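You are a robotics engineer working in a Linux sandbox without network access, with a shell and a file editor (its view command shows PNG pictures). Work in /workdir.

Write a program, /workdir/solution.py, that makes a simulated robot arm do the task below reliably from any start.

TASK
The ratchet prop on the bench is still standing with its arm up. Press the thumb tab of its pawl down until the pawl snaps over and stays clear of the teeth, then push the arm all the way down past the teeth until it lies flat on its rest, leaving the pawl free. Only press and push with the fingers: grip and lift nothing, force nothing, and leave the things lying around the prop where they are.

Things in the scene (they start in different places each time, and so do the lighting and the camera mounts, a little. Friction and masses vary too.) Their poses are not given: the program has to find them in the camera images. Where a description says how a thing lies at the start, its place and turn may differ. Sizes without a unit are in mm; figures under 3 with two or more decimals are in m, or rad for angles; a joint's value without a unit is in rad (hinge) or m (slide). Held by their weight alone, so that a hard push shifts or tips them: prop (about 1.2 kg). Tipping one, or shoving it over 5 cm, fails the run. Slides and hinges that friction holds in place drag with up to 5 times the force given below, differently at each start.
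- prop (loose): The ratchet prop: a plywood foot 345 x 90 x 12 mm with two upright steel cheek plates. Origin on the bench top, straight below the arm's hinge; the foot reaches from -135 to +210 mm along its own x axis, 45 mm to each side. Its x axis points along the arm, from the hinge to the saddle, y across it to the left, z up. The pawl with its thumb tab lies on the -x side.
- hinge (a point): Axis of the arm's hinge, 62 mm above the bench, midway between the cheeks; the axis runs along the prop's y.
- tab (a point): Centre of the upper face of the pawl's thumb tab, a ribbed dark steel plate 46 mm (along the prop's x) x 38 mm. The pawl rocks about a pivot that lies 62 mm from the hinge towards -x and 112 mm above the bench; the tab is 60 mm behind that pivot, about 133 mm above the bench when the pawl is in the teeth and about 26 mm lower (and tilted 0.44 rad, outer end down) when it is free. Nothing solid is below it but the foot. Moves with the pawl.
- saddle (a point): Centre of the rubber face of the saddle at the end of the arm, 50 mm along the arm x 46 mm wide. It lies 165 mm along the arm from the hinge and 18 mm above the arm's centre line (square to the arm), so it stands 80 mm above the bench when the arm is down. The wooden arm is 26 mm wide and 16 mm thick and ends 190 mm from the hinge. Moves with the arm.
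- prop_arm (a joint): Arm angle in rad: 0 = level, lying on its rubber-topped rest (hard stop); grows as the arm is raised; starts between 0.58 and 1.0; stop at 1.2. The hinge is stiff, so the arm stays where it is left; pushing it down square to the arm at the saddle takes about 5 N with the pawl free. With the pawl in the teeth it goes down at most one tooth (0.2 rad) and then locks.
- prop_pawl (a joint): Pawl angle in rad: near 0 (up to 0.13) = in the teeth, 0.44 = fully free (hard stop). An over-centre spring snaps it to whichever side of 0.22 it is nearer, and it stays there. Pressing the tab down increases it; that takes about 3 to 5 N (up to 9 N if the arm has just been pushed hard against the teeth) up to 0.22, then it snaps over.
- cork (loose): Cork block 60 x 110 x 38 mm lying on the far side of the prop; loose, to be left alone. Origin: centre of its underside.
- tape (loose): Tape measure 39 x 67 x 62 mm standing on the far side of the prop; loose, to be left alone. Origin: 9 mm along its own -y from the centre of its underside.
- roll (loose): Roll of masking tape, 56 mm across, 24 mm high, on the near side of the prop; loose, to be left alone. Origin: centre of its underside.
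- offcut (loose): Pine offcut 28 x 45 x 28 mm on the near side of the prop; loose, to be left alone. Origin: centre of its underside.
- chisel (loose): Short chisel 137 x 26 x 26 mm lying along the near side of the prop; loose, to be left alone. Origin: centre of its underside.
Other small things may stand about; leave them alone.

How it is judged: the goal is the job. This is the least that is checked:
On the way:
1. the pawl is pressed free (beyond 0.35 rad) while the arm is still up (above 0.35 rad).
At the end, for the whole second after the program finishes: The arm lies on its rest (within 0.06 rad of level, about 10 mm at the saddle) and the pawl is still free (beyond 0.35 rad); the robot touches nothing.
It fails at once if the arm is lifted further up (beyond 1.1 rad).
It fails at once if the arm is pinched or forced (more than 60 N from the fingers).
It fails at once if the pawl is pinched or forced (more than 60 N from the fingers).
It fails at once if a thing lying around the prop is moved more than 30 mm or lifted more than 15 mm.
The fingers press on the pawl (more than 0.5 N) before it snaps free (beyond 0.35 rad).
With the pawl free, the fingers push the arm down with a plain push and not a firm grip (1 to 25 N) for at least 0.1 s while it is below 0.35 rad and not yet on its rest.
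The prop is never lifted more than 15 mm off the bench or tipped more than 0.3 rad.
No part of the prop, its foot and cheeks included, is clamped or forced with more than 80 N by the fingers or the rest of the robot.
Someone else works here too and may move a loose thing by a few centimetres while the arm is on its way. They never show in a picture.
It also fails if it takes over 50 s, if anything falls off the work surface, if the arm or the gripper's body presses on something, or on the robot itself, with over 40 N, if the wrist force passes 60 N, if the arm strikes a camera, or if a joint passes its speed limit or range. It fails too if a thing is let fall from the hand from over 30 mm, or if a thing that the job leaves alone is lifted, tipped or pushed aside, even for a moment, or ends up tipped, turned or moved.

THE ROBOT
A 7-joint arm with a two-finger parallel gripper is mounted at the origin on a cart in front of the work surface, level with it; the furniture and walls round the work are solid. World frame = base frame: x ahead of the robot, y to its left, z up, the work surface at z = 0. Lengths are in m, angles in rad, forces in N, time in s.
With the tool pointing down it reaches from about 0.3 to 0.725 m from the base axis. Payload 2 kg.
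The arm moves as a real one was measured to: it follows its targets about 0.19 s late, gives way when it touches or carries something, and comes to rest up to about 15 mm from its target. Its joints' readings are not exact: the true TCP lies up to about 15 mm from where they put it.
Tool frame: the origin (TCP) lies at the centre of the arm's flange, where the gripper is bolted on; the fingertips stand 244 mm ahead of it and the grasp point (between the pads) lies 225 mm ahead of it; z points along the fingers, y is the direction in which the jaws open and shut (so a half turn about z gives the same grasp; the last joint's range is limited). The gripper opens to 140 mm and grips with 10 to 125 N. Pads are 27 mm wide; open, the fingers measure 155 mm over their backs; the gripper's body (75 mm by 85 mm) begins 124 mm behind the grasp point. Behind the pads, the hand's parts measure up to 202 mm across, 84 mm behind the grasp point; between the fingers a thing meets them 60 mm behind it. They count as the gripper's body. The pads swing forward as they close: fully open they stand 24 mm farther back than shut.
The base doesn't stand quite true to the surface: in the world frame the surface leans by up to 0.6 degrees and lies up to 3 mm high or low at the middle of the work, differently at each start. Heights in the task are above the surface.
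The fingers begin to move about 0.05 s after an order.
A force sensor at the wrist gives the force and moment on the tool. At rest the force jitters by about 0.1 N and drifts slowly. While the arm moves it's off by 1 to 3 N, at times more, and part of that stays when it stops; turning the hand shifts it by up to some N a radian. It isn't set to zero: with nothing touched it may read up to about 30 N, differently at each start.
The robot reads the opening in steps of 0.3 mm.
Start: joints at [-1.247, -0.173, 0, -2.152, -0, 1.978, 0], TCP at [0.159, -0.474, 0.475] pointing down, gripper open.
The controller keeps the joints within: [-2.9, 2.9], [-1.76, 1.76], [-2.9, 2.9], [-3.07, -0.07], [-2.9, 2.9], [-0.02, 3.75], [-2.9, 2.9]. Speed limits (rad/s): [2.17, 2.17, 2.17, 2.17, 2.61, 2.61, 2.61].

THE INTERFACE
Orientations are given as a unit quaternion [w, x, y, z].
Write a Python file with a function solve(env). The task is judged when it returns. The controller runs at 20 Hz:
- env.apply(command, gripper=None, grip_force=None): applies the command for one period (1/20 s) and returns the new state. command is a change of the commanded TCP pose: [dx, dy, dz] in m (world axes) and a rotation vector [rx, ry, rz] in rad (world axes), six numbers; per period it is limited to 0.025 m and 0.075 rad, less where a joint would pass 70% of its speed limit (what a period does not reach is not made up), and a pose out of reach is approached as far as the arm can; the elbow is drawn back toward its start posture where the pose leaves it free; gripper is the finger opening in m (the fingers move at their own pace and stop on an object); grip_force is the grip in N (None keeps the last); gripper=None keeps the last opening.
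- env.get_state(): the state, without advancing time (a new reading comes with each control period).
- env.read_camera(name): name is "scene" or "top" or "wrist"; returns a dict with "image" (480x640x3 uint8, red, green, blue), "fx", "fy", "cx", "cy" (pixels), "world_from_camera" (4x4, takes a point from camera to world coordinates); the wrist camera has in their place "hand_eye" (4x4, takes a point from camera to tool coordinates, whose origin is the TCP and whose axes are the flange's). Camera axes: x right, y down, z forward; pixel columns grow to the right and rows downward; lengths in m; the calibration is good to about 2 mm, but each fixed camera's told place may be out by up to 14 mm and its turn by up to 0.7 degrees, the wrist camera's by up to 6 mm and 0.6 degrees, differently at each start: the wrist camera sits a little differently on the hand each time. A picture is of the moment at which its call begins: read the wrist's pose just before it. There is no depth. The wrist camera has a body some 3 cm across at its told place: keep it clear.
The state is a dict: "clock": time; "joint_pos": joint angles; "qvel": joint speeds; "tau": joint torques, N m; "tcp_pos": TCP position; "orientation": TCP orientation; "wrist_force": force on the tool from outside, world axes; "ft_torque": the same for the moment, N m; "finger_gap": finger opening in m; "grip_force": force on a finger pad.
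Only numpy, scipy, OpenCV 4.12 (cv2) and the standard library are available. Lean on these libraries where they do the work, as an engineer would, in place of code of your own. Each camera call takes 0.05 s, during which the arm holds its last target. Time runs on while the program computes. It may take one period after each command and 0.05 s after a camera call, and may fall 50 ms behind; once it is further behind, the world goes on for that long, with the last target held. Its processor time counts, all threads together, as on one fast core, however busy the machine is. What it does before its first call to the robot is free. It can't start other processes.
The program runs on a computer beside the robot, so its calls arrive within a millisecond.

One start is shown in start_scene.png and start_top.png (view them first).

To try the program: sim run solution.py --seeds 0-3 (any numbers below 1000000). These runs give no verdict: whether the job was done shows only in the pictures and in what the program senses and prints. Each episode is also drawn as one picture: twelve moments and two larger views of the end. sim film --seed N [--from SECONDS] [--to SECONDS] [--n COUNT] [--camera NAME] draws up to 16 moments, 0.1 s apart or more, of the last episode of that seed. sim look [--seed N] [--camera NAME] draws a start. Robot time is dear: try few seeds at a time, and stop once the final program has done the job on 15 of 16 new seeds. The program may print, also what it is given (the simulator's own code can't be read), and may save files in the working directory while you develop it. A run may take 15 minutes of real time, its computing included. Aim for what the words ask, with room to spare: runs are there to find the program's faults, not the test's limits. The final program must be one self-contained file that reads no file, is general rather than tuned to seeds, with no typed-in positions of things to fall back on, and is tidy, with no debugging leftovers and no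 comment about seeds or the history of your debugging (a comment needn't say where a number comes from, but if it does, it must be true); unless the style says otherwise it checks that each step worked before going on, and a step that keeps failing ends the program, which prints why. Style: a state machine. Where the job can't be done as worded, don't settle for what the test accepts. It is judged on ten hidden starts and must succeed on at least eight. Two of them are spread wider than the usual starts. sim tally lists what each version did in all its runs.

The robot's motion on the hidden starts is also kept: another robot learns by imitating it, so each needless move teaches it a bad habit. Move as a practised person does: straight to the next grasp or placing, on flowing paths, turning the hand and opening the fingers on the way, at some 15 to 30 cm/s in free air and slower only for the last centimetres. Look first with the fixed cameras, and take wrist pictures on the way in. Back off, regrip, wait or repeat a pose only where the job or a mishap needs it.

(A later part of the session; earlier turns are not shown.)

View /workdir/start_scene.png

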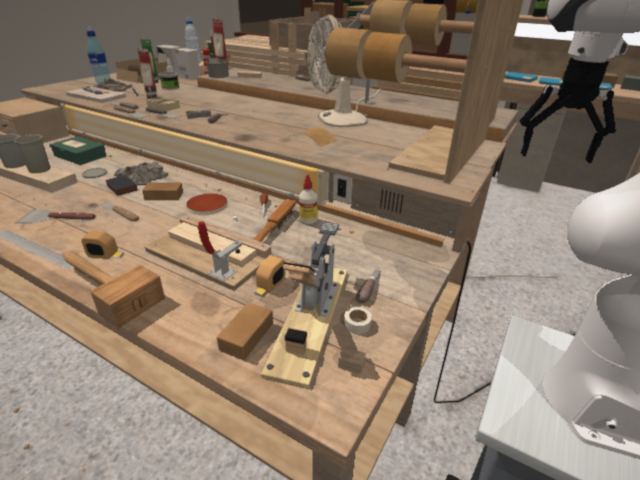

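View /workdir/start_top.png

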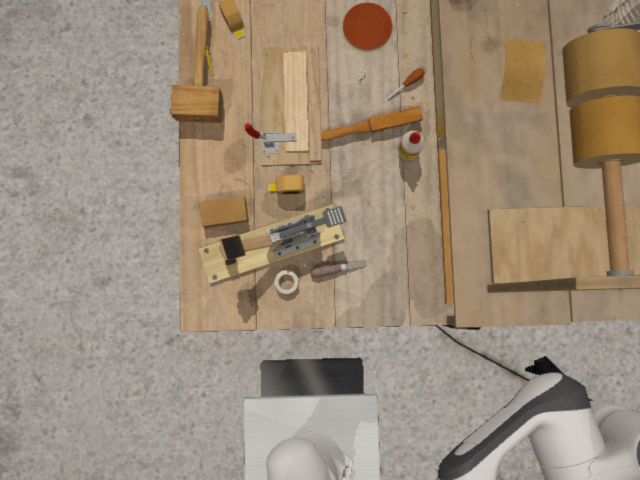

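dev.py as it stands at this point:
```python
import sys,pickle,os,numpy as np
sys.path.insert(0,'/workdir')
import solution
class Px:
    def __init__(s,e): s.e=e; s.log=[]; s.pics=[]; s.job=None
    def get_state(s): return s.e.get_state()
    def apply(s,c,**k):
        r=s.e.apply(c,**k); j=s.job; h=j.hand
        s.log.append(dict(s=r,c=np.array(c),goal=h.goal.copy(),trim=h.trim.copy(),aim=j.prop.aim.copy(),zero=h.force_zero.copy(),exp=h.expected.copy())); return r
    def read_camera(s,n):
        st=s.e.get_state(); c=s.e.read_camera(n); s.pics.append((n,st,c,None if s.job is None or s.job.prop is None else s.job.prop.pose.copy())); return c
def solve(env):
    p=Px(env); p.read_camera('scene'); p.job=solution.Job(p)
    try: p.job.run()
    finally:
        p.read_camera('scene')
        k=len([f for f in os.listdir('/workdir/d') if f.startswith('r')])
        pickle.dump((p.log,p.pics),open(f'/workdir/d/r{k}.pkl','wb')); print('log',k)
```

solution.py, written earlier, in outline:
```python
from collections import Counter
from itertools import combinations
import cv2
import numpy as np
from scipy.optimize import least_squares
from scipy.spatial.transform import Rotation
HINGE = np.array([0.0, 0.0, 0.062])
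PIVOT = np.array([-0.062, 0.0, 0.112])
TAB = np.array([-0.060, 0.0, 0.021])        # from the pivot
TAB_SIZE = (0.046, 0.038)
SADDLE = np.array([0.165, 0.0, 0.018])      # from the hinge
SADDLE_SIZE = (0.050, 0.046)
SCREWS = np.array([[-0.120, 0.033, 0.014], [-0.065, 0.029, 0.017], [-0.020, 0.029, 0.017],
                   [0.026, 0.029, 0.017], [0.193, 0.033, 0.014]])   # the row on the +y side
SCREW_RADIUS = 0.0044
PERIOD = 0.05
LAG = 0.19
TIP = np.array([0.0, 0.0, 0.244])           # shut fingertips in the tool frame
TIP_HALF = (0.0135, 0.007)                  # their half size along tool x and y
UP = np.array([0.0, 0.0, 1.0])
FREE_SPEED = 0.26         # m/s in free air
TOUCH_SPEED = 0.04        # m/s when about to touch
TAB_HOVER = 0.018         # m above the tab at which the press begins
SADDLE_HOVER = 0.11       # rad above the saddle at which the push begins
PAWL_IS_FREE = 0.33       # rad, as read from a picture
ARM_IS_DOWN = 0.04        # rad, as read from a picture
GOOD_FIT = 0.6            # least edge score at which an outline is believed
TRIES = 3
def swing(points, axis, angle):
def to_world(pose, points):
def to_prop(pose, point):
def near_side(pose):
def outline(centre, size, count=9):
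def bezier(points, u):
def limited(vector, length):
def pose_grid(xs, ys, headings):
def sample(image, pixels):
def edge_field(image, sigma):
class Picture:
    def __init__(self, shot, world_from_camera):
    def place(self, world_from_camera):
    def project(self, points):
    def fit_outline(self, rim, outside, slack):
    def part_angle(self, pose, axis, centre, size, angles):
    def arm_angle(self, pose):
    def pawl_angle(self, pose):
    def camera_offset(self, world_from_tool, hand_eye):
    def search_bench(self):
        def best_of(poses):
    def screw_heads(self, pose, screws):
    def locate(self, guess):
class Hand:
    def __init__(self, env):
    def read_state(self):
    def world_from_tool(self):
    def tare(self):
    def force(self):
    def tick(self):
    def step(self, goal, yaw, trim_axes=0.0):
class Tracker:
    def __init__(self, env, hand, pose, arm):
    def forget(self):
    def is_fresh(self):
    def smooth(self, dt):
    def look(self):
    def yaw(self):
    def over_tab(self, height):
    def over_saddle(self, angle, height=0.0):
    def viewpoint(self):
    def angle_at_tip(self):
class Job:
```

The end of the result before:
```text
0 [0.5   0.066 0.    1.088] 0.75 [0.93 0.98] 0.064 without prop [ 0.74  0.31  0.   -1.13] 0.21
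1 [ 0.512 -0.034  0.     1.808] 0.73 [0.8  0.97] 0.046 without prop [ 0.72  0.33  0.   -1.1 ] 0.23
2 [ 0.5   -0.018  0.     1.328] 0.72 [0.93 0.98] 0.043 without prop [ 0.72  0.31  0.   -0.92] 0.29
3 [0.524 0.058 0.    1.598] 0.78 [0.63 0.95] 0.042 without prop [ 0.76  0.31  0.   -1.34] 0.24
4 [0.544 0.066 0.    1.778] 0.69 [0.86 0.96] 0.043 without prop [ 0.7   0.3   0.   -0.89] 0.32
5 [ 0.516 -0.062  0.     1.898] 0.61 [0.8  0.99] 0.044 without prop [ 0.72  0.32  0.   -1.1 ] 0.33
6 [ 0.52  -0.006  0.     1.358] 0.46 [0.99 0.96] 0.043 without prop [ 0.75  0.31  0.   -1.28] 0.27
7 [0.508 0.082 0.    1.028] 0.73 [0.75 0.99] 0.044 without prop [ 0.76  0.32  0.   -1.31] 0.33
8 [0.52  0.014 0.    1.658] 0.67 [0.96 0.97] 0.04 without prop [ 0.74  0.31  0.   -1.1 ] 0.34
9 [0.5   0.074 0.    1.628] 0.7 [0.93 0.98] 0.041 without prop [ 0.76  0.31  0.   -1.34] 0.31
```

```bash
cd /workdir; cat > t2.py <<'E'
import pickle,cv2,numpy as np,time,glob
from solution import *
from scipy.optimize import minimize
np.set_printoptions(suppress=True,linewidth=200,precision=3)
# joint fit of pose, arm and pawl to saddle + tab + foot outlines (all given dimensions), then where do the screws fall?
def score(P,x,parts=False):
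    pose=x[:4];out=[]
    for (rim,o),sg in (([swing(p,HINGE,x[4]) for p in outline(SADDLE,SADDLE_SIZE,15)],1),([swing(p,PIVOT,x[5]) for p in outline(TAB,TAB_SIZE,15)],1)):
        r=P.project(to_world(pose,rim));n=P.project(to_world(pose,o))-r;n/=np.linalg.norm(n,axis=1,keepdims=True)
        out.append((sample(P.g,r[None])[0]*n).sum(1).mean())
    return out if parts else -sum(out)
for k in (2,3):
    g=pickle.load(open(f'd/g{k}.pkl','rb'));c=g['top'];P=Picture(c,c['world_from_camera']);pose,sc=P.search_bench()
    sp,st=P.screw_heads(pose,SCREWS);print(k,pose,np.c_[sp*1000,st][:8]);p2=P.locate(pose);print(p2)
    if p2 is not None: print(P.arm_angle(p2))
E
python3 t2.py
```

```bash
cd /workdir; sim run dev.py --seeds 4-6
```

```text
2 [ 0.5   -0.018  0.     1.328] [[ 185.052  -38.853    0.976]
 [-124.183   37.159    0.972]
 [ 186.157   29.793    0.963]
 [  20.198   30.473    0.918]
 [ -26.079   31.347    0.914]
 [ -70.374   32.465    0.914]
 [-125.822  -30.694    0.884]
 [  19.012  -28.902    0.851]]
[ 0.497 -0.024 -0.01   1.304]
(np.float64(0.855), np.float64(0.9765151228474416))
3 [0.524 0.058 0.    1.598] [[ 184.99   -38.755    0.974]
 [ 186.11    29.761    0.972]
 [-123.883   34.824    0.968]
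 [ -69.636   30.557    0.925]
 [  20.22    28.659    0.924]
 [ -26.052   29.39     0.903]
 [-125.525  -33.783    0.853]
 [  18.915  -29.323    0.798]]
[ 0.525  0.053 -0.012  1.581]
(np.float64(0.6299999999999999), np.float64(0.9534771245261096))
```

```text
seed 4: ran (9.8 s)
  peaks (forces smoothed over 0.04 s; joint_speed as a share of its limit): {'wrist_N': 15.85, 'joint_speed': 0.37}
  printed:
     0.05 s  find_prop
       [ 0.516 -0.062  0.     1.898] 0.7949999999999999 0.60936534
     0.05 s  reach_tab
       offset [ 1.6  1.1 -0.4] 0.97
       1.40 none
       1.70 none
       2.00 [ 0.5344 -0.0847 -0.0091  1.9149] arm 1.12 (0.37) pawl -0.04 (0.27)
       2.30 [ 0.5341 -0.0841 -0.0096  1.91  ] arm 0.76 (0.37) pawl -0.04 (0.36)
       2.60 [ 0.5329 -0.0824 -0.0088  1.9152] arm 1.18 (0.00) pawl -0.04 (0.62)
     2.70 s  press_tab
       press end [  4.8  -5.1 -13. ] [-3.1  2.   8.5]
     3.70 s  reach_saddle
       4.05 [ 0.5323 -0.0812 -0.009   1.9141] arm -0.06 (0.00) pawl 0.32 (0.64)
       4.35 [ 0.5334 -0.0836 -0.0079  1.9115] arm 1.11 (0.05) pawl 0.42 (0.87)
       4.65 [ 0.5354 -0.0851 -0.0064  1.9065] arm 0.68 (0.89) pawl 0.40 (0.75)
       4.95 [ 0.5366 -0.0848 -0.0033  1.9074] arm 0.69 (0.98) pawl 0.50 (0.77)
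     5.15 s  push_arm
       push end 0.054 6.3 [-2.4 -4.5 14.9]
     7.40 s  inspect
       7.75 [ 5.3690e-01 -7.9500e-02  8.0000e-04  1.9103e+00] arm 0.00 (0.61) pawl -0.04 (0.00)
       8.05 [ 5.3720e-01 -8.1800e-02 -7.0000e-04  1.9102e+00] arm 0.00 (0.99) pawl 0.52 (0.18)
       8.35 [ 5.3720e-01 -8.3500e-02 -1.8000e-03  1.9094e+00] arm -0.01 (0.99) pawl 0.48 (0.75)
    Done: arm at 0.00 rad, pawl at 0.48 rad
    log 2
seed 5: ran (10.1 s)
  peaks (forces smoothed over 0.04 s; joint_speed as a share of its limit): {'wrist_N': 13.32, 'joint_speed': 0.3}
  printed:
     0.05 s  find_prop
       [0.544 0.066 0.    1.778] 0.855 0.68739223
     0.05 s  reach_tab
       offset [ 3.8  2.8 -0.9] 0.97
       1.75 none
       2.05 none
       2.35 [ 0.5537  0.0544 -0.0102  1.7551] arm 0.87 (0.21) pawl 0.34 (0.27)
       2.65 [ 0.5528  0.0557 -0.0086  1.76  ] arm -0.03 (0.06) pawl -0.04 (0.44)
     2.95 s  press_tab
       3.00 [ 0.5522  0.0577 -0.0092  1.7589] arm -0.06 (0.00) pawl -0.04 (0.65)
       press end [  4.7  -3.2 -13.8] [-3.3  0.2  7.2]
     3.95 s  reach_saddle
       4.30 [ 0.5519  0.0584 -0.0083  1.7624] arm -0.06 (0.00) pawl 0.36 (0.74)
       4.60 [ 0.5528  0.0568 -0.009   1.7617] arm 1.12 (0.06) pawl 0.38 (0.88)
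       4.90 [ 0.5541  0.0555 -0.0074  1.7563] arm 0.72 (0.94) pawl 0.38 (0.91)
       5.20 [ 0.5542  0.0561 -0.0039  1.7556] arm 0.75 (0.99) pawl 0.40 (0.87)
     5.35 s  push_arm
       push end 0.043 7.0 [-3.6 -6.3 13.6]
     7.70 s  inspect
       8.05 [ 0.5525  0.0598 -0.0018  1.7574] arm 0.01 (0.79) pawl -0.04 (0.00)
       8.35 [ 0.5534  0.0585 -0.0031  1.7567] arm 0.00 (1.00) pawl 0.46 (0.28)
       8.65 [ 0.5541  0.0573 -0.0032  1.756 ] arm 0.01 (0.99) pawl 0.48 (0.83)
    Done: arm at 0.00 rad, pawl at 0.48 rad
    log 1
seed 6: ran (10.45 s)
  peaks (forces smoothed over 0.04 s; joint_speed as a share of its limit): {'wrist_N': 13.47, 'joint_speed': 0.25}
  printed:
     0.05 s  find_prop
       [ 0.52  -0.006  0.     1.358] 0.99 0.4553128
     0.05 s  reach_tab
       offset [-2.8  3.4  0.6] 0.97
       1.35 none
       1.65 [ 0.5215 -0.0126 -0.0067  1.3496] arm -0.06 (0.00) pawl 0.02 (0.23)
       1.95 [ 0.5217 -0.0129 -0.004   1.3469] arm -0.06 (0.00) pawl 0.14 (0.41)
       2.25 [ 0.521  -0.0127 -0.0017  1.3447] arm 1.18 (0.01) pawl 0.52 (0.59)
       2.55 [ 5.2070e-01 -1.1500e-02 -7.0000e-04  1.3465e+00] arm -0.06 (0.00) pawl -0.04 (0.72)
     2.65 s  press_tab
       press end [  1.2  -3.2 -20.1] [-2.9  0.9  8.6]
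     3.85 s  reach_saddle
       4.20 [ 5.205e-01 -9.900e-03 -2.000e-04  1.350e+00] arm -0.06 (0.00) pawl 0.34 (0.69)
       4.50 [ 5.2130e-01 -1.2300e-02 -5.0000e-04  1.3478e+00] arm 1.09 (0.13) pawl 0.38 (0.85)
       4.80 [ 5.2270e-01 -1.3900e-02  1.1000e-03  1.3436e+00] arm 0.94 (0.98) pawl 0.38 (0.81)
       5.10 [ 0.5233 -0.0135  0.0037  1.3446] arm 0.96 (0.78) pawl 0.40 (0.81)
     5.20 s  push_arm
       push end -0.0 6.6 [-5.1 -0.6 13.2]
     8.05 s  inspect
       8.40 [ 0.5244 -0.0041  0.0063  1.3384] arm -0.03 (0.76) pawl -0.04 (0.00)
       8.70 [ 0.5253 -0.0055  0.0055  1.341 ] arm 0.00 (1.00) pawl 0.52 (0.02)
       9.00 [ 0.5256 -0.007   0.0047  1.3392] arm 0.00 (1.00) pawl 0.48 (0.79)
    Done: arm at 0.00 rad, pawl at 0.48 rad
    log 3
seed 4 drawn, picture: /workdir/pics/film_15_4.png
seed 5 drawn, picture: /workdir/pics/film_15_5.png
seed 6 drawn, picture: /workdir/pics/film_15_6.png
3 run
```

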